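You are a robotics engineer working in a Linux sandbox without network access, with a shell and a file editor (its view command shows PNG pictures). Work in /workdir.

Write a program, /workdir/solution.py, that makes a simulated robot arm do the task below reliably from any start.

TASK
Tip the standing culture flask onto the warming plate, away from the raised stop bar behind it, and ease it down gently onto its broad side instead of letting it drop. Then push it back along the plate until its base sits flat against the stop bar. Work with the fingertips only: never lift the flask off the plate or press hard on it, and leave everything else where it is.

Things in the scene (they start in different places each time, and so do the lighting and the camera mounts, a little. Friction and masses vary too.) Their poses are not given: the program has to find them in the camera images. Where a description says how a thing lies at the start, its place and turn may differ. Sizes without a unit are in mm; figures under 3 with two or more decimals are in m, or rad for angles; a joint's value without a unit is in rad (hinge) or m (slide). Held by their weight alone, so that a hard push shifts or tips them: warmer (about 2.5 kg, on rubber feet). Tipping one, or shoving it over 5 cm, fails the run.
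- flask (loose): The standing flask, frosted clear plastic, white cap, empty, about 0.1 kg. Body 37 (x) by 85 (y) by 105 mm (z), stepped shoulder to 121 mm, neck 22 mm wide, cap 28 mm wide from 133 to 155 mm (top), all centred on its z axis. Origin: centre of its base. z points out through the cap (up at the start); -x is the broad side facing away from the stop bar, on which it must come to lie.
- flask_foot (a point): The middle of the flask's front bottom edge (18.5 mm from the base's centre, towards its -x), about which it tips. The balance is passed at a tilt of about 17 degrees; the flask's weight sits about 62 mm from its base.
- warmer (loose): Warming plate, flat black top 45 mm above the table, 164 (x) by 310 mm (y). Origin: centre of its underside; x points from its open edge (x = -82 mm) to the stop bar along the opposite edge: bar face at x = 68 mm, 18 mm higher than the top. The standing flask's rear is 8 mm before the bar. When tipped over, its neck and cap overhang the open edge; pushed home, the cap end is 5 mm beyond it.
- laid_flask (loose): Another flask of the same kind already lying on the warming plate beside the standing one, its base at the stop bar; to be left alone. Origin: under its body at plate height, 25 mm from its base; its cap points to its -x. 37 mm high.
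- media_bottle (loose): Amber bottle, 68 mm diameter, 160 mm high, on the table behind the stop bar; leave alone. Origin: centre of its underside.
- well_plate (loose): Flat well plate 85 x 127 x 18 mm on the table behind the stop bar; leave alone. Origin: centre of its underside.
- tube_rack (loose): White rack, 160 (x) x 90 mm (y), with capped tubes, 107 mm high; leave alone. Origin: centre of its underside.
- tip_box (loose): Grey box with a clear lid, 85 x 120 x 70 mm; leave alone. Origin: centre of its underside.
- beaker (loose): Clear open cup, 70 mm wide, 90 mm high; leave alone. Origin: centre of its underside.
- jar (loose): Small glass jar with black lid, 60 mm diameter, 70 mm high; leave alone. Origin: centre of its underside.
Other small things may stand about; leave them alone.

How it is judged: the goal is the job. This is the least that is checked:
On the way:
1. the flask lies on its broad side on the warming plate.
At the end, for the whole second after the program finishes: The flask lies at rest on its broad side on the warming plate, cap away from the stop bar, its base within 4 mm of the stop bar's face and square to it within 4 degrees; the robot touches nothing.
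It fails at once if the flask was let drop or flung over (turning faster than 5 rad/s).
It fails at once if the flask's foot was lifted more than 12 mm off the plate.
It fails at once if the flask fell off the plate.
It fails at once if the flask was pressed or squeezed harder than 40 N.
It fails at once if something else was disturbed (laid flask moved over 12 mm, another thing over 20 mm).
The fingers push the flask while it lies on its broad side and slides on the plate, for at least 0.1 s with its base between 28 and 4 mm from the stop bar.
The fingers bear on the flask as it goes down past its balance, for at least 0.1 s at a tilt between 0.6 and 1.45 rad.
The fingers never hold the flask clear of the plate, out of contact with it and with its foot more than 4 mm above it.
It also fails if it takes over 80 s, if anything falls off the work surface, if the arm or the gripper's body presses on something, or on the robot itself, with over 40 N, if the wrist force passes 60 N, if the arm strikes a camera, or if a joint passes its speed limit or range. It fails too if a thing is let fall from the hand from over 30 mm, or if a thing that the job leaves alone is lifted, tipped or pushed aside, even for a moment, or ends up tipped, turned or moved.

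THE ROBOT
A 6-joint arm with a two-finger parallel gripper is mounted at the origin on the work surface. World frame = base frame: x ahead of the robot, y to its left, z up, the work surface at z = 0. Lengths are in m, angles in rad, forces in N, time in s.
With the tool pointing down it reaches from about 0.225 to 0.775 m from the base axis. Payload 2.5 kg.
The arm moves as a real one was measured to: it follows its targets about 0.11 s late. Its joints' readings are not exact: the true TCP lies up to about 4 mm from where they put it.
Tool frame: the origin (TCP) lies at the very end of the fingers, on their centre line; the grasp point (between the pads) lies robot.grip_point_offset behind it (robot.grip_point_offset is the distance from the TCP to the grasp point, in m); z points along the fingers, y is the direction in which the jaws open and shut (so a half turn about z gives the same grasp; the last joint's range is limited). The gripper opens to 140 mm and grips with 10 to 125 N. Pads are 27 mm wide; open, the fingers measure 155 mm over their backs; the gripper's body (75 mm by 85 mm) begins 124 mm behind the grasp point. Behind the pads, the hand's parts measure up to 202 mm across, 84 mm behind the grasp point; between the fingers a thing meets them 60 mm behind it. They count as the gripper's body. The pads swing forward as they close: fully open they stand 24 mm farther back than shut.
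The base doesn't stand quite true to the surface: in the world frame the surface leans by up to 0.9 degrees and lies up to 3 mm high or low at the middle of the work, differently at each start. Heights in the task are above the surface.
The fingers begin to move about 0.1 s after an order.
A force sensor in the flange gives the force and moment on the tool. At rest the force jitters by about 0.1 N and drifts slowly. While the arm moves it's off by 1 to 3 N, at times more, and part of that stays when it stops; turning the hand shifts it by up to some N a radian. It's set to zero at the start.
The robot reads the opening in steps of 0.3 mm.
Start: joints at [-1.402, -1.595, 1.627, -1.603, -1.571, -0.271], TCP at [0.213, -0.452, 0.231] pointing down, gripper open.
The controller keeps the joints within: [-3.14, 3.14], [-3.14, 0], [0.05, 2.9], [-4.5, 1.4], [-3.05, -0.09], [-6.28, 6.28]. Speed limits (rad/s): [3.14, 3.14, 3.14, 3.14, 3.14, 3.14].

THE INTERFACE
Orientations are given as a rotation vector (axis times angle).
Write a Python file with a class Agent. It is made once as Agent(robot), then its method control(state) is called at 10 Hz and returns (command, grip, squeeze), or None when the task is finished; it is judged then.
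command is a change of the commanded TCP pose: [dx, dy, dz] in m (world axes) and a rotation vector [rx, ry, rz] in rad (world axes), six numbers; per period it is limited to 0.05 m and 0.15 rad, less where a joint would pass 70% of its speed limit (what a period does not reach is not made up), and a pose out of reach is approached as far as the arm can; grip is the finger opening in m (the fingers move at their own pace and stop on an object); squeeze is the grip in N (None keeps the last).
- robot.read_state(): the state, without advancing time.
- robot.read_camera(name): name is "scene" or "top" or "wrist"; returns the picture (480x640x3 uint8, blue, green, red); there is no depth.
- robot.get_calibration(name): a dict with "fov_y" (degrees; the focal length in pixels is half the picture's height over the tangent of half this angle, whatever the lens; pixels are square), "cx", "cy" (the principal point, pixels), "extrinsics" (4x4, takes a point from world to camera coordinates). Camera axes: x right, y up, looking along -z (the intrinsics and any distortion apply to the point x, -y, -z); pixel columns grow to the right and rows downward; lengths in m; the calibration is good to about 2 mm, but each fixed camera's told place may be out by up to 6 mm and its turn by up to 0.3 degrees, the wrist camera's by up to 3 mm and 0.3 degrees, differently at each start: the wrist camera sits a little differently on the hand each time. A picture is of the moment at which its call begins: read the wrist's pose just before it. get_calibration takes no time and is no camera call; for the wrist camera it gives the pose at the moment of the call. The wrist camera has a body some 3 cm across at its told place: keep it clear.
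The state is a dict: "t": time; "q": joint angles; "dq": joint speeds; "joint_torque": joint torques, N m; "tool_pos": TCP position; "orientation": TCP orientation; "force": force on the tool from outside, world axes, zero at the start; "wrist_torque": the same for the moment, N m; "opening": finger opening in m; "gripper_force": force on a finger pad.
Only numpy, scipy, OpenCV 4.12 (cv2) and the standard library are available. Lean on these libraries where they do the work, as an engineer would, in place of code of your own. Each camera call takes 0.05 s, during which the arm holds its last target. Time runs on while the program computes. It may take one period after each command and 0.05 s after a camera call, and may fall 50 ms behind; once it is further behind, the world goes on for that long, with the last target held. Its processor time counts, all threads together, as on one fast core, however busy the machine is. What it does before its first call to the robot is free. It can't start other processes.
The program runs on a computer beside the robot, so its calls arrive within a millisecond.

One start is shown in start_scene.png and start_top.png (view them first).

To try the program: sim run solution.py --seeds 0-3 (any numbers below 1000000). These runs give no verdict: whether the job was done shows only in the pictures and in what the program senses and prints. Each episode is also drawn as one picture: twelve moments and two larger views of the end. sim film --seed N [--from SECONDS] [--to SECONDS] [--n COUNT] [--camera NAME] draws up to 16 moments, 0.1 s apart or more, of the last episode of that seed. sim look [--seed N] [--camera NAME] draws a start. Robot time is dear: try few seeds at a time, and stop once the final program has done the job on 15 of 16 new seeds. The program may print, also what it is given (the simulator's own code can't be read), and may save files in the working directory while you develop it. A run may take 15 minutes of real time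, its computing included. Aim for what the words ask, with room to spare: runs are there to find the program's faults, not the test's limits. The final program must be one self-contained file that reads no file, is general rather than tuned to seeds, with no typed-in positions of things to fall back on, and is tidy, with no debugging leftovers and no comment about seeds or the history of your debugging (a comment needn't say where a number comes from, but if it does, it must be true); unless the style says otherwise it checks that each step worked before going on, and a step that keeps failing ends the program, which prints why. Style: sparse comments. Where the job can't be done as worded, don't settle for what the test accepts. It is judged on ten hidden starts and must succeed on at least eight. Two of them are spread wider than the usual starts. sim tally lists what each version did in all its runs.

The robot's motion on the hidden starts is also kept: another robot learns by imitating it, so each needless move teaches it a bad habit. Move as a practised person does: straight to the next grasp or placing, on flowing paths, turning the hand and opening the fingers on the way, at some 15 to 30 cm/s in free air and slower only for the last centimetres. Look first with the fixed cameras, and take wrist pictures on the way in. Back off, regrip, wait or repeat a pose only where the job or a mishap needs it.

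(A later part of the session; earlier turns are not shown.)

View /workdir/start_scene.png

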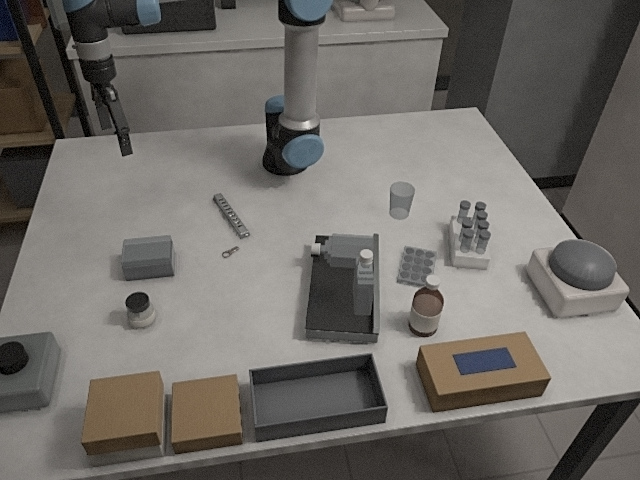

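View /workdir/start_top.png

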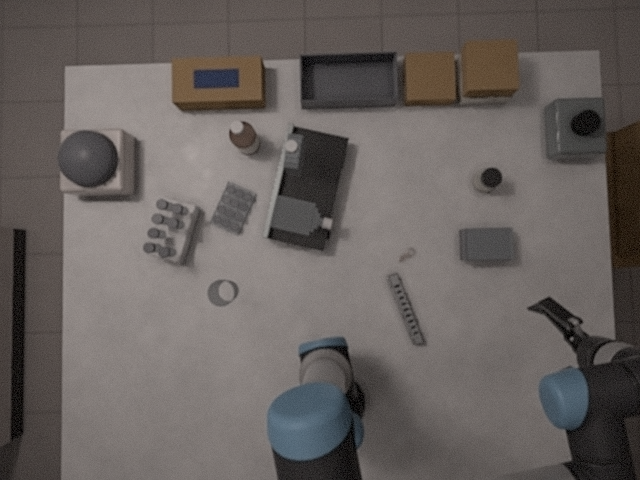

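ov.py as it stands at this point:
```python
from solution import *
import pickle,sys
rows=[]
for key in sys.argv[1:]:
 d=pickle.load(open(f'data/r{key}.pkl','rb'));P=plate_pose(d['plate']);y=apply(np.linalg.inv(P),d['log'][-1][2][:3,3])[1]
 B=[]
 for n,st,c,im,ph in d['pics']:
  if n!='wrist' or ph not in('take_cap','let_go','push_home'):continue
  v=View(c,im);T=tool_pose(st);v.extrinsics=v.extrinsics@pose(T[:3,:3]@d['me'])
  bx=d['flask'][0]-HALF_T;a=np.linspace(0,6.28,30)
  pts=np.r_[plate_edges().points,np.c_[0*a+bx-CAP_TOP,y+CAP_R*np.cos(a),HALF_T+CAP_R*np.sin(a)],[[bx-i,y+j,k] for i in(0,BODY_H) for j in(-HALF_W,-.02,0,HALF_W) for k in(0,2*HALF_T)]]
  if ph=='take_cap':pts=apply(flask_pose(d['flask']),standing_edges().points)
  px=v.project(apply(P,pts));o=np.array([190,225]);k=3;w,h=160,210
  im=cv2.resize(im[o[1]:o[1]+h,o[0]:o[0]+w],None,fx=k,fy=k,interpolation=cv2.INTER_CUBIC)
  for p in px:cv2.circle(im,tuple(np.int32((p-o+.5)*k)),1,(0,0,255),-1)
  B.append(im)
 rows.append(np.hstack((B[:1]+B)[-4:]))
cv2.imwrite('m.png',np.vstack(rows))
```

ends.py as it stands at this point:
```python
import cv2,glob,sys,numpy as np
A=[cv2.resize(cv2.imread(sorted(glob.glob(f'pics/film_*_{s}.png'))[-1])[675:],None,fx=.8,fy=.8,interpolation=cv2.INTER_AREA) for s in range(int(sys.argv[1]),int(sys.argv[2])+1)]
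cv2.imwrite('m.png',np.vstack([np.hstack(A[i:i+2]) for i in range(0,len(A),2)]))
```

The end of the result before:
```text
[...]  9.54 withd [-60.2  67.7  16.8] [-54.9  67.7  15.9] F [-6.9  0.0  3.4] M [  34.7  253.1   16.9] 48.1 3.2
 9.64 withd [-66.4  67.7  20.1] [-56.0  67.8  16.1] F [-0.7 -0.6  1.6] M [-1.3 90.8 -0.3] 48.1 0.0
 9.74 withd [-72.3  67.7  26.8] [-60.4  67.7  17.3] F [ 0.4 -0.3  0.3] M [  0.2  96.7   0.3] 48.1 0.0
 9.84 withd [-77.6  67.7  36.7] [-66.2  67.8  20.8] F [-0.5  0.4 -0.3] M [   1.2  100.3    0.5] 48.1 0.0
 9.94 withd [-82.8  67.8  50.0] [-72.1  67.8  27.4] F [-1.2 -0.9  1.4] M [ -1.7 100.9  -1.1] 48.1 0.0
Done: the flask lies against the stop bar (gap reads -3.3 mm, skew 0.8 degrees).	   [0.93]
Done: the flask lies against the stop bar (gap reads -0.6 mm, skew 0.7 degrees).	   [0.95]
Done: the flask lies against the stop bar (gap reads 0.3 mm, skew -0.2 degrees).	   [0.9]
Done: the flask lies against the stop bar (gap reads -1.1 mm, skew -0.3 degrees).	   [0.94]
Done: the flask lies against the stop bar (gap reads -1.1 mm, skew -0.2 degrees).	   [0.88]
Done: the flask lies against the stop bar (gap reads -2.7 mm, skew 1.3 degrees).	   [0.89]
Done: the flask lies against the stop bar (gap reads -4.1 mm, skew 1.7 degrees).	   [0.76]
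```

```bash
cd /workdir; (cat solution.py; echo EXTRA=1; cat wrap.py) > dev.py; sim run dev.py --seeds 1001 | grep -E "Done|Stop|key"; python3 ov.py 88994; cat solution.py; awk 'length>105' solution.py; python3 -m pyflakes solution.py
```

View /workdir/m.png

```text
    Done: the flask lies against the stop bar (gap reads -4.1 mm, skew 0.6 degrees).
    key 88994
"""Tip the standing flask onto the warming plate and push it home against the stop bar."""
from itertools import product

import cv2
import numpy as np
from scipy.interpolate import BPoly
from scipy.ndimage import maximum_filter
from scipy.optimize import least_squares
from scipy.spatial.transform import Rotation as Rot

cv2.setNumThreads(1)

PLATE_Z, PLATE_HALF_Y, OPEN_X, BAR_X, BAR_H = 0.045, 0.155, -0.082, 0.068, 0.018
HALF_T, HALF_W, BODY_H, STEP_H = 0.0185, 0.0425, 0.105, 0.113
CAP_R, CAP_LOW, CAP_MID, CAP_TOP = 0.014, 0.133, 0.144, 0.155
STAND_X = BAR_X - 0.008 - HALF_T
PAD_HALF_W, PAD_THICK, PAD_SETBACK, FULL_OPEN = 0.0135, 0.0075, 0.024, 0.14
REACH = (0.225, 0.775)

PERIOD = 0.1
TINT = 1.5
HAND_SWEEP = np.radians(48)
PINCH_DEPTH, CAP_CREEP, TIP_CLEARANCE = 0.009, 0.001, 0.009
LOOK_OPEN, PUSH_OPEN = 0.085, 0.048
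PINCH_FORCE, SEAT_FORCE, JAM_FORCE, TIPPING_LIMIT = 10, 3.5, 9, 28


class Failure(Exception):
    pass


def pose(position=(0, 0, 0), yaw=0.0, pitch=0.0, roll=0.0):
    frame = np.eye(4)
    frame[:3, :3] = Rot.from_euler("ZYX", [yaw, pitch, roll]).as_matrix()
    frame[:3, 3] = position
    return frame


def apply(frame, points):
    return np.asarray(points) @ frame[:3, :3].T + frame[:3, 3]


def tool_pose(state):
    frame = pose(state["tool_pos"])
    frame[:3, :3] = Rot.from_rotvec(state["orientation"]).as_matrix()
    return frame


def blend(a, b, share):
    turn = Rot.from_matrix(b[:3, :3] @ a[:3, :3].T) ** share
    frame = pose(a[:3, 3] + share * (b[:3, 3] - a[:3, 3]))
    frame[:3, :3] = turn.as_matrix() @ a[:3, :3]
    return frame


def setback(opening):
    return PAD_SETBACK * (max(opening, 0) / FULL_OPEN) ** 2.4


def span(half, step):
    count = round(half / step)
    return np.arange(-count, count + 1) * step


def grid(xs, ys, z=0.0):
    return np.stack(np.broadcast_arrays(xs[:, None], ys[None, :], z), -1)


class View:
    def __init__(self, calibration, image):
        self.focal = image.shape[0] / 2 / np.tan(np.radians(calibration["fov_y"]) / 2)
        self.centre = np.array([calibration["cx"], calibration["cy"]])
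        self.extrinsics = np.array(calibration["extrinsics"], float)
        image = cv2.GaussianBlur(np.float32(image), (0, 0), 0.8)
        image /= np.percentile(image[::8, ::8], 75)
        self.shade = cv2.cvtColor(image, cv2.COLOR_BGR2GRAY)
        self.blueness = image[..., 0] - image[..., 2]
        self.clear = np.ones(self.shade.shape, np.uint8)

    def project(self, points):
        p = apply(self.extrinsics, points)
        return self.centre + self.focal * p[..., :2] * [1, -1] / -p[..., 2:]

    def sample(self, pixels, tint=None):
        """Brightness, plus tint times blueness."""
        def read(layer):
            return cv2.remap(layer, np.float32(pixels), None, cv2.INTER_LINEAR,
                             borderMode=cv2.BORDER_REPLICATE)

        return read(self.shade) + (0 if tint is None else tint * read(self.blueness))

    def sees(self, pixels):
        rows = np.array(pixels, np.float32, ndmin=3)
        return cv2.remap(self.clear, rows, None, cv2.INTER_NEAREST).reshape(pixels.shape[:-1]) > 0

    def mask_hand(self, tool, opening):
        y = opening / 2 - 0.002
        tip = -setback(opening)
        blocks = [((-0.015, 0.015), (y, y + 0.012), (tip, tip - 0.07)),
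                  ((-0.02, 0.02), (y + 0.01, y + 0.04), (tip - 0.07, tip - 0.11)),
                  ((-0.02, 0.02), (y - 0.01, y + 0.02), (tip - 0.10, -0.15))]
        for block in blocks:
            for side in (1, -1):
                outline = self.project(apply(tool, np.array(list(product(*block))) * [1, side, 1]))
                cv2.fillConvexPoly(self.clear, cv2.convexHull(np.int32(outline)), 0)


class Edges:
    """Points on an outline, each paired with one just along it; the brighter side is on the left.

    A positive tint says that side is also the bluer one, a negative tint the redder.
    """

    def __init__(self, pairs, tint=0.0):
        self.pairs, self.points = pairs, pairs[:, 0]
        self.tint = np.broadcast_to(np.float32(tint), len(pairs))

    def __add__(self, other):
        return Edges(np.r_[self.pairs, other.pairs], np.r_[self.tint, other.tint])

    def normals(self, view, frame):
        pixels = view.project(apply(frame, self.pairs))
        along = pixels[:, 1] - pixels[:, 0]
        return along[:, ::-1] * [1, -1] / np.linalg.norm(along, axis=1, keepdims=True)


def chain(corners, counts, tint=0.0):
    corners = np.array(corners, float)
    pairs = [a + (np.linspace(0.08, 0.92, count)[:, None] + [0, 0.01])[..., None] * (b - a)
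             for a, b, count in zip(corners, corners[1:], counts)]
    return Edges(np.concatenate(pairs), tint)


def pad_edges():
    x, y, z = PAD_HALF_W, FULL_OPEN / 2, -PAD_SETBACK
    corners = np.array([[-x, y, z - 0.03], [-x, y, z], [x, y, z], [x, y + PAD_THICK, z],
                        [x, y + PAD_THICK, z - 0.04]])
    counts = [10, 20, 4, 10]
    return chain(corners, counts) + chain(corners[::-1] * [1, -1, 1], counts[::-1])


def plate_edges():
    y = PLATE_HALF_Y
    rim = chain([[BAR_X, -y, 0], [OPEN_X, -y, 0], [OPEN_X, y, 0], [BAR_X, y, 0]], [20, 40, 20])
    return rim + chain([[BAR_X, y, BAR_H], [BAR_X, -y, BAR_H]], [20])


def cap_arc(height, start, stop):
    angle = np.linspace(start, stop, 30, endpoint=False)[:, None] + [0, 0.01]
    return np.stack(np.broadcast_arrays(CAP_R * np.cos(angle), CAP_R * np.sin(angle), height), -1)


def standing_edges():
    t, w, h = HALF_T, HALF_W, BODY_H
    body = chain([[t, w, h], [-t, w, h], [-t, -w, h], [t, -w, h]], [12, 30, 12], TINT)
    return body + Edges(cap_arc(CAP_TOP, 0, 2 * np.pi), -TINT)


def lying_edges():
    w, top = HALF_W, 2 * HALF_T
    side = np.array([[0, w, top], [-BODY_H, w, top], [-BODY_H, 0.7 * w, top]])
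    cap = [[-CAP_TOP, -CAP_R, HALF_T], [-CAP_LOW, -CAP_R, HALF_T],
           [-CAP_LOW, CAP_R, HALF_T], [-CAP_TOP, CAP_R, HALF_T]]
    return (chain(side, [12, 4], TINT) + chain(side[::-1] * [1, -1, 1], [4, 12], TINT)
            + chain(cap, [6, 6, 6], -TINT))


def shoulder_edges():
    """What the hand sees of a lying flask from beyond its cap."""
    laid = pose([0, 0, HALF_T], pitch=-np.pi / 2)
    rims = np.r_[cap_arc(CAP_TOP, 0.5 * np.pi, 1.5 * np.pi), cap_arc(CAP_LOW, -0.5 * np.pi, 0.5 * np.pi)]
    shoulder = apply(laid, [[HALF_T, HALF_W, BODY_H], [HALF_T, -HALF_W, BODY_H]])
    return Edges(apply(laid, rims), -TINT) + chain(shoulder, [30])


def contrast_map(view, edges, frame, xs, ys):
    """The edges' mean contrast for each shift in the frame's plane."""
    shifts = grid(xs, ys).reshape(-1, 3)
    normals = edges.normals(view, frame @ pose(shifts.mean(0)))
    pixels = view.project(apply(frame, edges.points) + (shifts @ frame[:3, :3].T)[:, None])
    bright, dark = (view.sample(pixels + side * normals, edges.tint) for side in (2, -2))
    contrast = np.tanh(7 * (bright - dark) / (abs(bright + dark) + 0.1)) * view.sees(pixels)
    return contrast.mean(1).reshape(len(xs), len(ys))


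def best_shift(view, edges, frame, xs, ys):
    return grid(xs, ys).reshape(-1, 3)[contrast_map(view, edges, frame, xs, ys).argmax()]


def fit_edges(view, edges, place, guess, spread, reaches):
    """Fit place(params) to the picture; returns params and the share of visible edge that fits."""
    params = guess = np.array(guess, float)
    for reach in reaches:
        frame = place(params)
        pixels, normals = view.project(apply(frame, edges.points)), edges.normals(view, frame)
        steps = span(reach + 1, 0.125)
        profile = view.sample(pixels[:, None] + steps[:, None] * normals[:, None], edges.tint[:, None])
        rise = cv2.GaussianBlur(profile[:, 16:] - profile[:, :-16], (17, 1), 4)
        found = pixels + steps[8 + rise.argmax(1), None] * normals
        visible = view.sees(pixels)
        good = visible & view.sees(found) & (rise.max(1) > 0.03)
        if good.sum() < 12:
            return guess, 0.0

        def misses(p):
            model = view.project(apply(place(p), edges.points[good]))
            return np.sum((model - found[good]) * normals[good], 1)

        def residuals(p):
            miss, scale = misses(p), reach / 5
            damped = np.sign(miss) * scale * np.sqrt(np.log1p((miss / scale) ** 2))
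            return np.r_[damped, 0.5 * (p - guess) / spread]

        params = least_squares(residuals, params, x_scale=spread, ftol=1e-3, max_nfev=15).x
    return params, np.sum(abs(misses(params)) < 1) / visible.sum()


def plate_pose(params):
    return pose(params[:3], *params[3:])


def flask_pose(params):
    return pose([params[0], params[1], 0], params[2])


def match_plate(view):
    """For each yaw, the best match in an overhead picture of a dark plate bearing two flasks."""
    cell = 0.006
    xs, ys = span(0.02 - OPEN_X, cell), span(0.02 + PLATE_HALF_Y, cell)
    x, y = np.meshgrid(xs, ys, indexing="ij")
    template = np.ones(x.shape, np.float32)
    template[(x > OPEN_X) & (x < BAR_X) & (abs(y) < PLATE_HALF_Y)] = 0
    template[(x > BAR_X - STEP_H) & (x < BAR_X) & (abs(y - PLATE_HALF_Y / 2) < HALF_W)] = 0.45
    template[(abs(x - STAND_X) < HALF_T) & (abs(y + PLATE_HALF_Y / 2) < HALF_W)] = 0.55
    area = grid(span(0.5, cell), span(0.5, cell))
    for yaw in np.radians(np.arange(0, 360, 8)):
        ground = apply(pose([np.mean(REACH), 0, PLATE_Z], yaw), area)
        plan = np.sqrt(view.sample(view.project(ground)))
        places = ground[len(xs) // 2:-(len(xs) // 2), len(ys) // 2:-(len(ys) // 2)]
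        in_reach = np.hypot(places[..., 0], places[..., 1]) < REACH[1]
        for layout in (template, cv2.flip(template, 1)):
            scores = cv2.matchTemplate(plan, layout, cv2.TM_CCOEFF_NORMED) * in_reach
            _, score, _, (col, row) = cv2.minMaxLoc(scores)
            yield score, *places[row, col], yaw


def find_warmer(view):
    """Plate and standing-flask parameters from an overhead picture, and a score up to 1."""
    rough = sorted(match_plate(view))
    step = 0.003
    xs, ys = span(0.03, step), span(PLATE_HALF_Y, step)
    lane = round(PLATE_HALF_Y / 2 / step)
    finds = []
    for _ in range(4):
        _, *centre, yaw = rough[-1]
        rough = [match for match in rough if np.cos(match[-1] - yaw) < 0.85]
        yaw = max(yaw + np.radians(span(7.5, 1.5)), key=lambda turn: contrast_map(
            view, plate_edges(), pose(centre, turn), xs, span(0.045, step)).max())
        rim, laid, standing = (
            contrast_map(view, edges, pose(centre, yaw), xs + x, ys)
            for edges, x in ((plate_edges(), 0), (lying_edges(), BAR_X), (standing_edges(), STAND_X)))
        laid, standing = maximum_filter(laid, (3, 19)), maximum_filter(standing, (5, 19))
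        for side in (1, -1):
            total = rim + np.roll(laid, side * lane, 1) + np.roll(standing, -side * lane, 1)
            place = apply(pose(centre, yaw), grid(xs, ys).reshape(-1, 3)[total.argmax()])
            finds.append((total.max() / 3, [*place, yaw, 0, 0], side))
    score, plate, side = max(finds)
    flask = best_shift(view, standing_edges(), plate_pose(plate), STAND_X + span(0.01, 0.001),
                       side * PLATE_HALF_Y / 2 + span(0.04, 0.001))
    return np.array(plate), flask, score


def ease(u):
    u = np.clip(u, 0, 1)
    return u * u * (3 - 2 * u)


def progress(duration, speed_up=0.4, slow_down=0.4):
    """Path fractions, one per period: a smooth start, a steady middle and a smooth stop."""
    count = max(2, round(duration / PERIOD))
    u = (np.arange(count) + 0.5) / count
    speed = np.sin(np.pi / 2 * np.minimum(1, np.minimum(u / speed_up, (1 - u) / slow_down)))
    return np.cumsum(speed) / speed.sum()


def bezier(points, u):
    return BPoly(np.array(points)[:, None], [0, 1])(u)


def hand_at(point, lean, depth=0.0):
    return pose(point, pitch=np.pi + lean) @ pose([0, 0, depth])


class Agent:
    def __init__(self, robot):
        self.robot = robot
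        self.grip = FULL_OPEN
        self.steps = self.run()

    def control(self, state):
        self.state = state
        try:
            target = next(self.steps)
        except StopIteration:
            return None
        except Failure as why:
            print(f"Stopped: {why}.")
            return None
        shift = target[:3, 3] - self.target[:3, 3]
        turn = Rot.from_matrix(target[:3, :3] @ self.target[:3, :3].T).as_rotvec()
        self.target = target
        return np.r_[shift, turn], self.grip, PINCH_FORCE

    def run(self):
        self.target = tool_pose(self.state)
        self.survey()
        yield from self.take_cap()
        yield from self.lay_down()
        yield from self.let_go()
        fault = yield from self.push_home()
        yield from self.withdraw()
        if fault:
            raise Failure(fault)
        self.inspect()

    def look(self, name):
        return View(self.robot.get_calibration(name), self.robot.read_camera(name))

    def wrist_view(self):
        state = self.robot.read_state()
        view, tool = self.look("wrist"), tool_pose(state)
        view.extrinsics = view.extrinsics @ pose(tool[:3, :3] @ self.mount_error)
        view.mask_hand(tool, state["opening"])
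        return view

    def on_plate(self, point):
        return apply(np.linalg.inv(plate_pose(self.plate)), point)

    def arrived(self):
        return np.linalg.norm(self.state["tool_pos"] - self.target[:3, 3]) < 0.002

    def on_cap(self):
        return abs(self.state["opening"] - 2 * CAP_R) < 0.004

    def survey(self):
        for _ in range(3):
            self.plate, self.flask, score = find_warmer(self.look("top"))
            if score > 0.48:
                break
        else:
            raise Failure("the top camera shows no warmer with a standing flask")
        # Far from the base the arm cannot lean the hand back as much.
        distance = np.linalg.norm(apply(plate_pose(self.plate), self.flask)[:2])
        self.end_lean = np.radians(np.interp(distance, [0.67, REACH[1]], [18, 3])) - HAND_SWEEP
        # The open pads are a known target, which shows how the wrist camera sits on the hand.
        error, fit = fit_edges(self.look("wrist"), pad_edges(), lambda p: self.target @ pose(p),
                               [0, 0, 0], [0.003] * 3, (12, 4, 2))
        self.mount_error = error if fit > 0.4 else np.zeros(3)

    def refine(self):
        view, near = self.wrist_view(), span(0.018, 0.003)
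        frame = plate_pose(self.plate)
        centre = apply(frame, best_shift(view, plate_edges(), frame, near, near))
        plate, plate_fit = fit_edges(view, plate_edges(), plate_pose, [*centre, self.plate[3], 0, 0],
                                     [0.01, 0.01, 0.005, 0.03, 0.002, 0.002], (8, 4, 2))
        if plate_fit < 0.55 or abs(plate[2] - PLATE_Z) > 0.013:
            return False
        frame, near = plate_pose(plate), span(0.012, 0.0015)
        guess = best_shift(view, standing_edges(), frame, STAND_X + near / 2, self.flask[1] + near)
        flask, flask_fit = fit_edges(view, standing_edges(), lambda p: frame @ flask_pose(p),
                                     guess, [0.003, 0.003, 0.1], (4, 3, 2))
        self.plate = plate
        if flask_fit < 0.4:
            return False
        self.flask = flask
        return True

    def pinch_pose(self, share=0.0):
        """The hand on the cap, with the flask this share of the way down about its foot.

        The hand first turns with the flask, then less than it, so that the cap swivels
        between the pads and the foot is kept down. The flask is squared to the bar on the way.
        """
        squaring = -self.flask[2] * ease((share - 0.2) / 0.6)
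        foot = flask_pose(self.flask) @ pose([-HALF_T, 0, -CAP_CREEP * share ** 2], squaring)
        cap = apply(pose(pitch=-share * np.pi / 2), [HALF_T, 0, CAP_MID])
        lean = self.end_lean + HAND_SWEEP * max(0, 1 - share) ** (np.pi / 2 / HAND_SWEEP)
        return plate_pose(self.plate) @ foot @ hand_at(cap, lean, PINCH_DEPTH)

    def move(self, goal, duration):
        start = self.target
        for u in progress(duration):
            yield blend(start, goal, u)

    def wait_for(self, condition, periods=10):
        for _ in range(periods):
            yield self.target
            if condition():
                return True
        return False

    def take_cap(self):
        seen = yield from self.approach()
        if seen and (yield from self.pinch()):
            return
        for height, lean in ((0.04, 0.0), (0.06, -0.15), (0.05, -0.3)):
            self.grip = LOOK_OPEN
            yield from self.wait_for(lambda: self.state["opening"] > PUSH_OPEN)
            yield from self.move(pose([0, 0, height]) @ self.pinch_pose() @ pose(pitch=lean), 0.8)
            seen = self.refine()
            if seen:
                self.grip = PUSH_OPEN
                yield from self.move(self.pinch_pose(), 1.0)
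                if (yield from self.pinch()):
                    return
        raise Failure("the fingertips could not take the cap" if seen
                      else "the wrist camera could not make out the flask")

    def approach(self):
        start, goal = self.target, self.pinch_pose()
        duration = 1.2 + np.linalg.norm(goal[:3, 3] - start[:3, 3]) / 0.24
        look_distances, seen = [0.085, 0.05], False
        for u in progress(duration, 0.2, 0.5):
            goal = blend(goal, self.pinch_pose(), 0.5)
            a, b = start[:3, 3], goal[:3, 3]
            target = blend(start, goal, ease(u / 0.9))
            target[:3, 3] = bezier([a, 0.55 * a + 0.45 * b + [0, 0, 0.04], b + [0, 0, 0.13], b], u)
            self.grip = LOOK_OPEN if look_distances else PUSH_OPEN
            yield target
            if look_distances and np.linalg.norm(self.state["tool_pos"] - b) < look_distances[0]:
                look_distances.pop(0)
                seen = self.refine() or seen
                if not seen and not look_distances:
                    break
        return seen

    def pinch(self):
        self.grip = 2 * CAP_R - 0.008
        return (yield from self.wait_for(lambda: self.arrived() and self.on_cap()
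                                         and self.state["gripper_force"] > PINCH_FORCE / 2))

    def lay_down(self):
        unloaded = np.array(self.state["force"])
        for u in progress(3.2, 0.3, 0.6):
            yield self.pinch_pose(u)
            if not self.on_cap():
                raise Failure("the cap slipped from the fingertips")
            if np.linalg.norm(self.state["force"] - unloaded) > TIPPING_LIMIT:
                raise Failure("the flask jammed while tipping")
        if not (yield from self.wait_for(self.arrived)):
            raise Failure("the arm could not bring the flask all the way down")

    def let_go(self):
        self.grip = PUSH_OPEN
        if not (yield from self.wait_for(lambda: self.state["opening"] > PUSH_OPEN - 0.004)):
            raise Failure("the fingers did not open")

    def push_home(self):
        """Push on the shoulder, a fingertip each side of the neck; returns what went wrong, if any."""
        plate, lean = plate_pose(self.plate), self.end_lean
        x0, y, z0 = self.on_plate(self.target[:3, 3])
        height = TIP_CLEARANCE - PAD_HALF_W * np.sin(lean)
        home = BAR_X - STEP_H - PAD_HALF_W * np.cos(lean) - setback(PUSH_OPEN) * np.sin(lean)
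        x, speed, loads = x0, 0.0, []
        while x < home + 0.01:
            speed = min(speed + 0.025, 0.07, max(0.007, 4 * (home - x)))
            x += speed * PERIOD
            yield plate @ hand_at([x, y, z0 + (height - z0) * ease((x - x0) / 0.02)], lean)
            loads.append(-np.dot(self.state["force"], plate[:3, 0]))
            short = home - self.on_plate(self.state["tool_pos"])[0]
            if loads[-1] - np.median(loads) > (SEAT_FORCE if short < 0.001 else JAM_FORCE):
                return None if short < 0.004 else f"the push jammed {1000 * short:.0f} mm short"
        return "the push never met the stop bar"

    def withdraw(self):
        start, back = self.target, -plate_pose(self.plate)[:3, 0]
        path = [np.zeros(3), 0.02 * back, 0.025 * back + [0, 0, 0.02], 0.04 * back + [0, 0, 0.065]]
        for u in progress(0.9):
            yield pose(bezier(path, u)) @ start
        if not (yield from self.wait_for(self.arrived)):
            raise Failure("the hand could not withdraw")

    def inspect(self):
        frame, lane = plate_pose(self.plate), self.on_plate(self.target[:3, 3])[1]
        view, edges, near = self.wrist_view(), shoulder_edges(), span(0.012, 0.001)
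        guess = best_shift(view, edges, frame, BAR_X + near, lane + near)
        (x, _, skew), fit = fit_edges(view, edges, lambda p: frame @ flask_pose(p),
                                      guess, [0.005, 0.005, 0.05], (3, 2))
        if fit < 0.4:
            raise Failure("the stop bar was felt, but the picture does not confirm the flask's place")
        place = f"gap reads {1000 * (BAR_X - x):.1f} mm, skew {np.degrees(skew):.1f} degrees"
        if BAR_X - x > 0.004 or abs(skew) > np.radians(4):
            raise Failure(f"the flask is not home ({place})")
        print(f"Done: the flask lies against the stop bar ({place}).")
```

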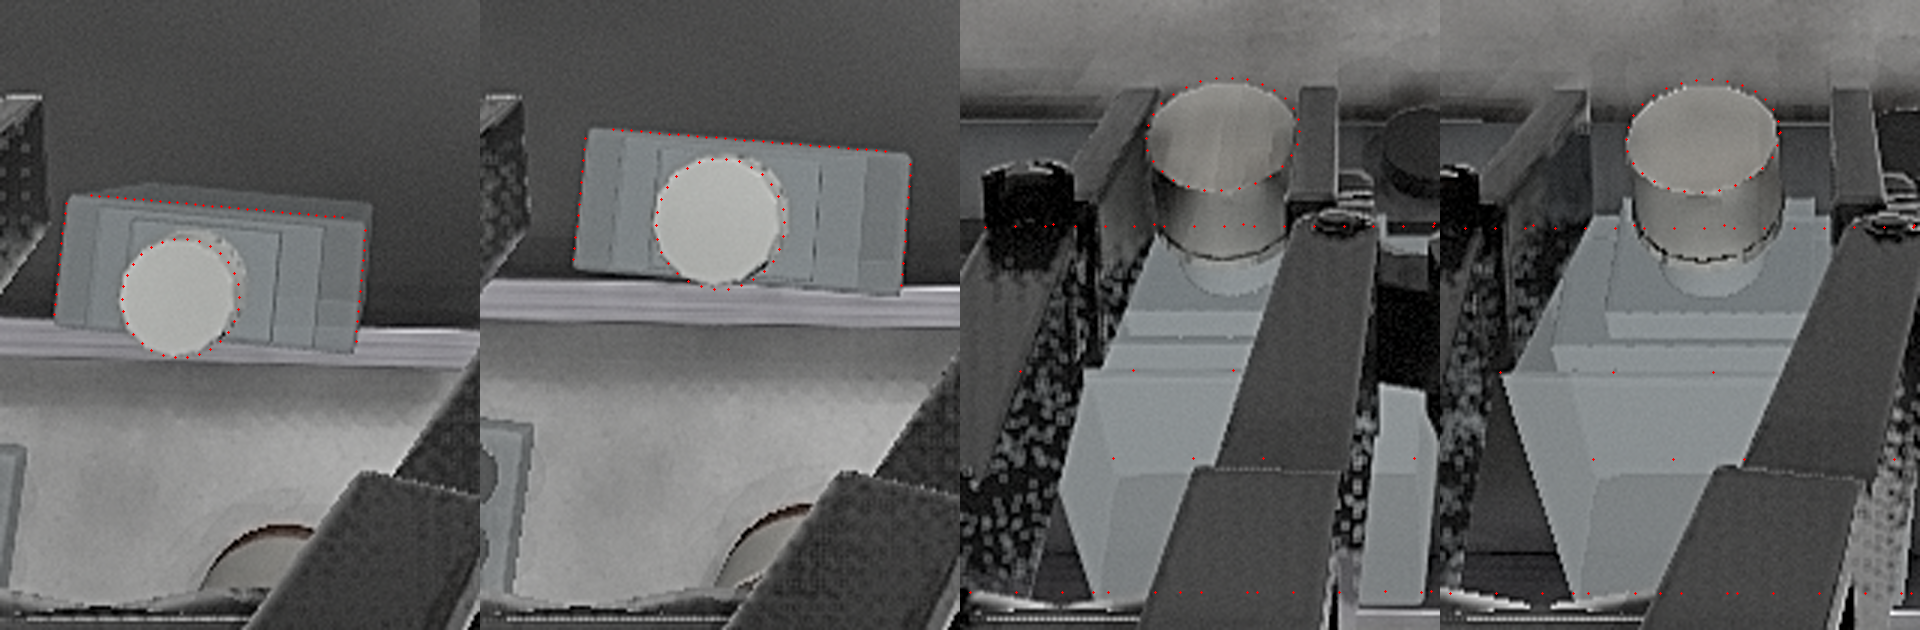

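```bash
cd /workdir; sim run solution.py --seeds 2000-2007 | grep -v -E "drawn|printed" | sed 's/  peaks.*: {/{/' | paste - - -; python3 ends.py 2000 2007
```

View /workdir/m.png

```text
seed 2000: ran (12.81 s, 0.46 s of it while the program computed)	{'wrist_N': 8.01, 'joint_speed': 0.32}	    Done: the flask lies against the stop bar (gap reads -1.1 mm, skew -0.4 degrees).
seed 2001: ran (12.35 s, 0.6 s of it while the program computed)	{'wrist_N': 7.3, 'joint_speed': 0.3}	    Done: the flask lies against the stop bar (gap reads -6.0 mm, skew 0.9 degrees).
seed 2002: ran (13.12 s, 0.67 s of it while the program computed)	{'wrist_N': 9.16, 'joint_speed': 0.44}	    Done: the flask lies against the stop bar (gap reads -5.5 mm, skew 0.2 degrees).
seed 2003: ran (12.85 s, 0.7 s of it while the program computed)	{'wrist_N': 6.31, 'joint_speed': 0.28}	    Done: the flask lies against the stop bar (gap reads -2.3 mm, skew 0.2 degrees).
seed 2004: ran (12.09 s, 0.54 s of it while the program computed)	{'wrist_N': 5.0, 'joint_speed': 0.33}	    Done: the flask lies against the stop bar (gap reads -4.7 mm, skew 0.8 degrees).
seed 2005: ran (12.87 s, 0.72 s of it while the program computed)	{'wrist_N': 7.16, 'joint_speed': 0.3}	    Done: the flask lies against the stop bar (gap reads -1.0 mm, skew 0.0 degrees).
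seed 2006: ran (12.52 s, 0.67 s of it while the program computed)	{'wrist_N': 5.05, 'joint_speed': 0.32}	    Done: the flask lies against the stop bar (gap reads -2.2 mm, skew 0.2 degrees).
seed 2007: ran (12.22 s, 0.57 s of it while the program computed)	{'wrist_N': 6.24, 'joint_speed': 0.31}	    Done: the flask lies against the stop bar (gap reads -0.4 mm, skew -0.3 degrees).
8 run
```

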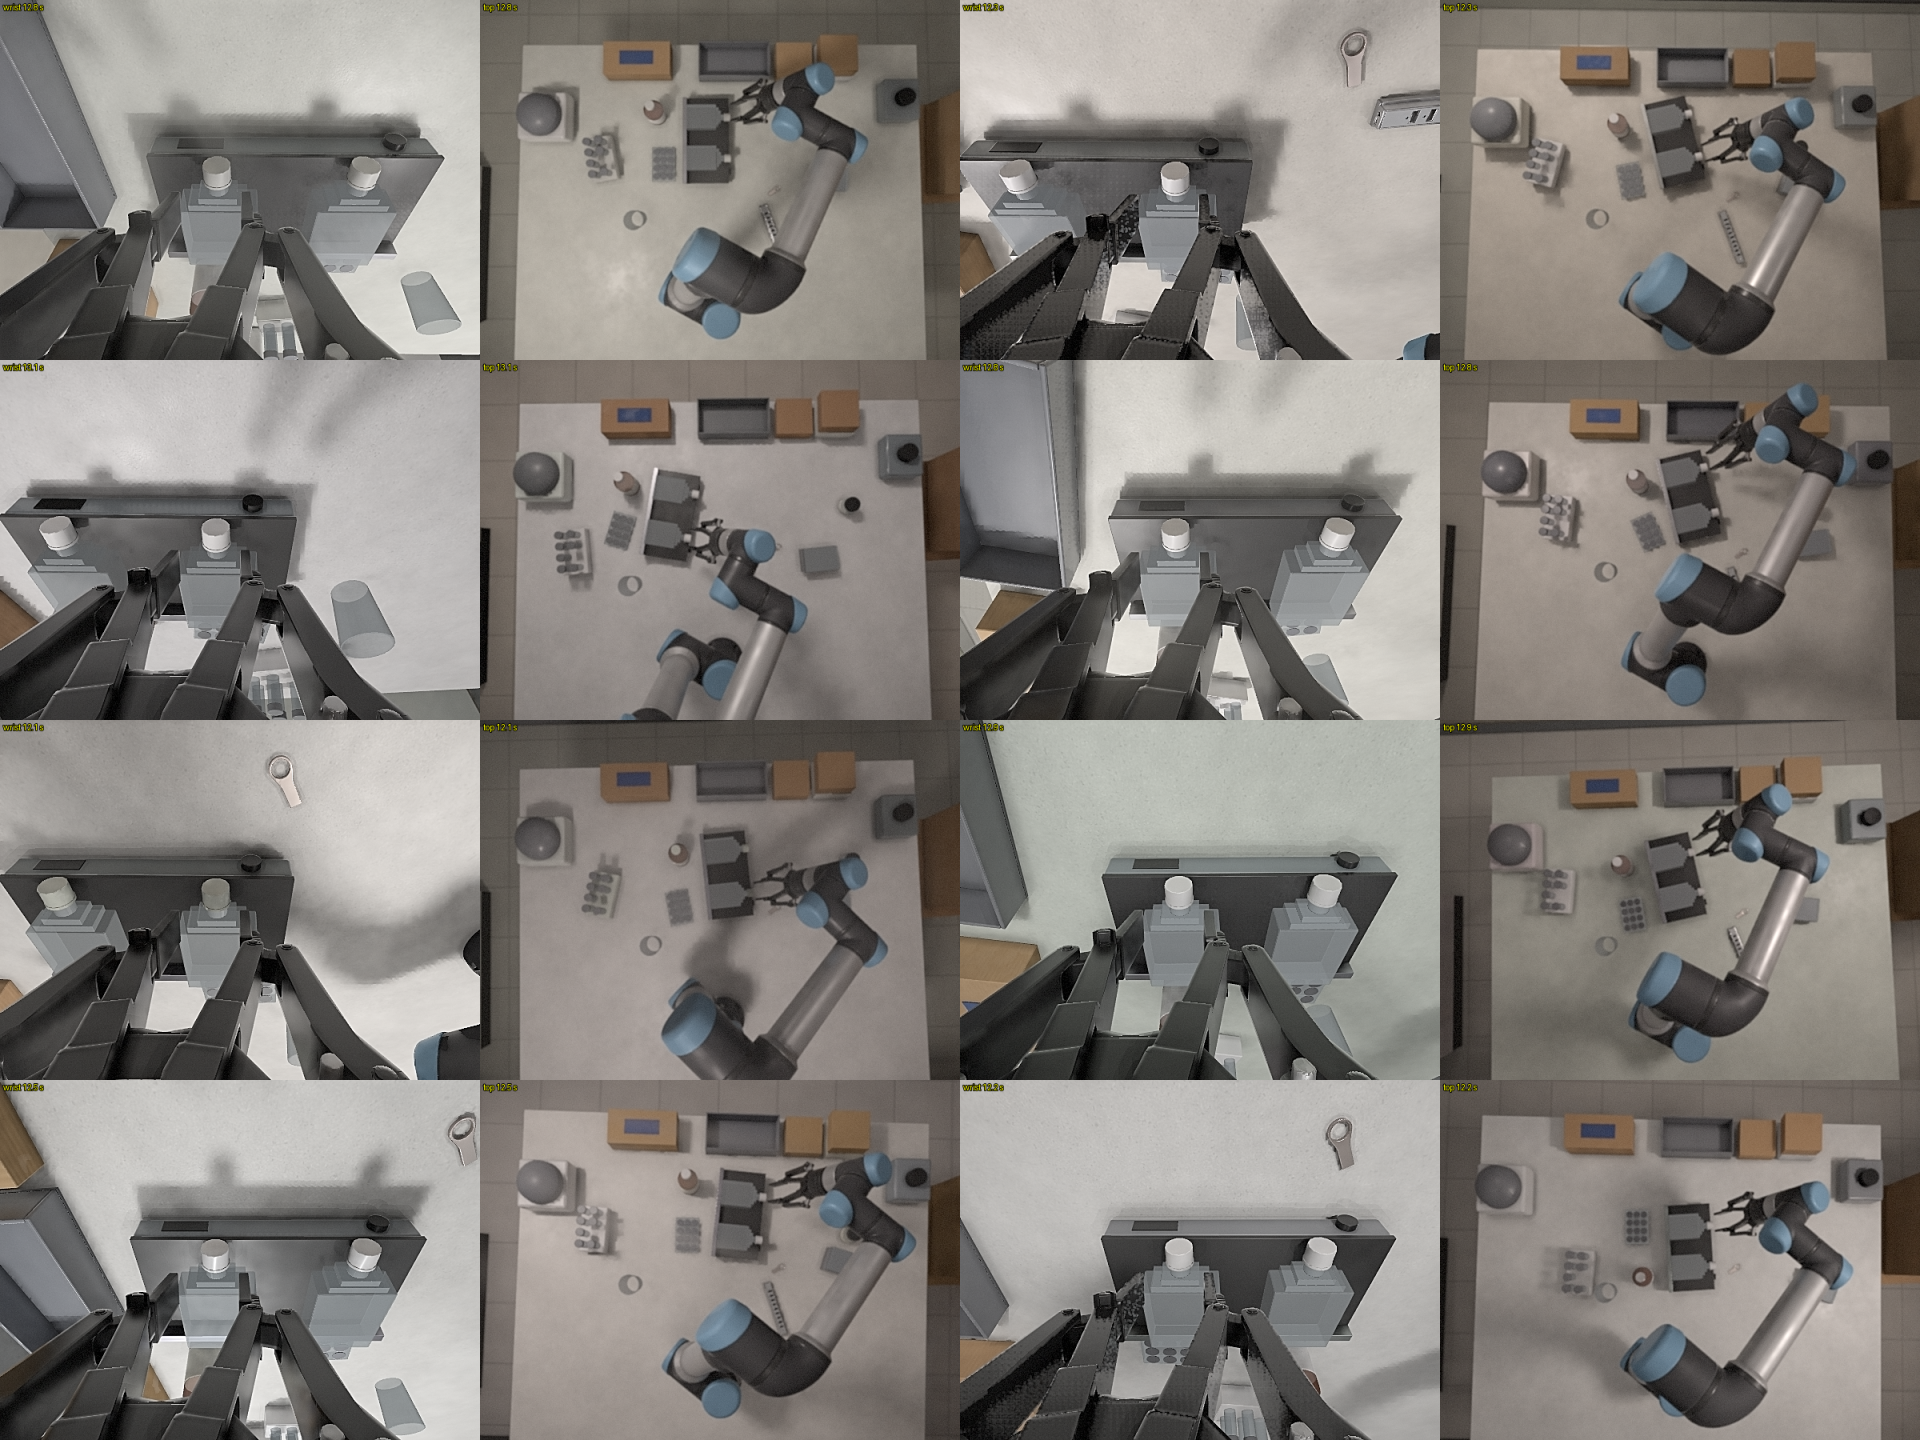

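```bash
cd /workdir; sim run solution.py --seeds 2008-2015 | grep -v -E "drawn|printed" | sed 's/  peaks.*: {/{/' | paste - - -; python3 ends.py 2008 2015
for s in $(seq 2000 2015); do cp $(sim look --seed $s --camera top | awk '{print $2}') data/top$s.png; done
python3 - <<'E'
import cv2,glob,numpy as np
A=[]
for s in range(2000,2016):
  a=cv2.imread(f'data/top{s}.png',0);b=cv2.imread(sorted(glob.glob(f'pics/film_*_{s}.png'))[-1],0)[675:,600:]
  a=cv2.GaussianBlur(np.float32(cv2.resize(a,(600,450),interpolation=cv2.INTER_AREA)),(0,0),1);b=cv2.GaussianBlur(np.float32(b),(0,0),1)
  A.append(np.clip(128+3*(b*np.median(a/b)-a),0,255)[30:330,50:530])
cv2.imwrite('m2.png',np.uint8(np.vstack([np.hstack(A[i:i+4]) for i in range(0,16,4)])))
E
sim tally | tail -8
```

View /workdir/m.png

View /workdir/m2.png

```text
seed 2008: ran (12.12 s, 0.57 s of it while the program computed)	{'wrist_N': 7.27, 'joint_speed': 0.41}	    Done: the flask lies against the stop bar (gap reads -6.5 mm, skew 1.1 degrees).
seed 2009: ran (12.72 s, 0.57 s of it while the program computed)	{'wrist_N': 6.96, 'joint_speed': 0.39}	    Done: the flask lies against the stop bar (gap reads -4.9 mm, skew -0.5 degrees).
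seed 2010: ran (13.56 s, 0.91 s of it while the program computed)	{'wrist_N': 8.22, 'joint_speed': 0.34}	    Done: the flask lies against the stop bar (gap reads -3.2 mm, skew -0.0 degrees).
seed 2011: ran (12.46 s, 0.91 s of it while the program computed)	{'wrist_N': 4.88, 'joint_speed': 0.33}	    Done: the flask lies against the stop bar (gap reads 1.7 mm, skew -1.7 degrees).
seed 2012: ran (12.04 s, 0.59 s of it while the program computed)	{'wrist_N': 7.88, 'joint_speed': 0.4}	    Done: the flask lies against the stop bar (gap reads -4.5 mm, skew 0.9 degrees).
seed 2013: ran (11.74 s, 0.59 s of it while the program computed)	{'wrist_N': 5.01, 'joint_speed': 0.26}	    Done: the flask lies against the stop bar (gap reads -5.6 mm, skew 0.7 degrees).
seed 2014: stopped at 4.54 s: the force at the wrist passed 60 N (4.54 s, 0.68 s of it while the program computed)	{'wrist_N': 61.24, 'joint_speed': 0.31}	seed 2015: ran (12.64 s, 0.89 s of it while the program computed)
{'wrist_N': 5.42, 'joint_speed': 0.26}	    Done: the flask lies against the stop bar (gap reads -0.6 mm, skew -0.1 degrees).	8 run
version 3, dev.py: 1 runs, on seeds 5; peak wrist force 10 N, highest fall 0 mm, largest shift of a thing to be left alone 0 mm
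version 4, dev.py: 3 runs, on seeds 135-137; peak wrist force 7 N, highest fall 0 mm, largest shift of a thing to be left alone 0 mm
version 5, dev.py: 1 runs, on seeds 142; peak wrist force 9 N, highest fall 0 mm, largest shift of a thing to be left alone 0 mm
version 6, dev2.py: 1 runs, on seeds 118; peak wrist force 10 N, highest fall 0 mm, largest shift of a thing to be left alone 0 mm
version 7, solution.py: 6 runs, on seeds 1000-1005; peak wrist force 8 N, highest fall 0 mm, largest shift of a thing to be left alone 0 mm
version 8, dev.py: 1 runs, on seeds 1001; peak wrist force 8 N, highest fall 0 mm, largest shift of a thing to be left alone 0 mm
version 9, dev.py: 1 runs, on seeds 1001; peak wrist force 5 N, highest fall 0 mm, largest shift of a thing to be left alone 0 mm
version 10, solution.py as it stands: 16 runs, on seeds 2000-2015; peak wrist force 61 N, highest fall 1 mm, largest shift of a thing to be left alone 0 mm
```

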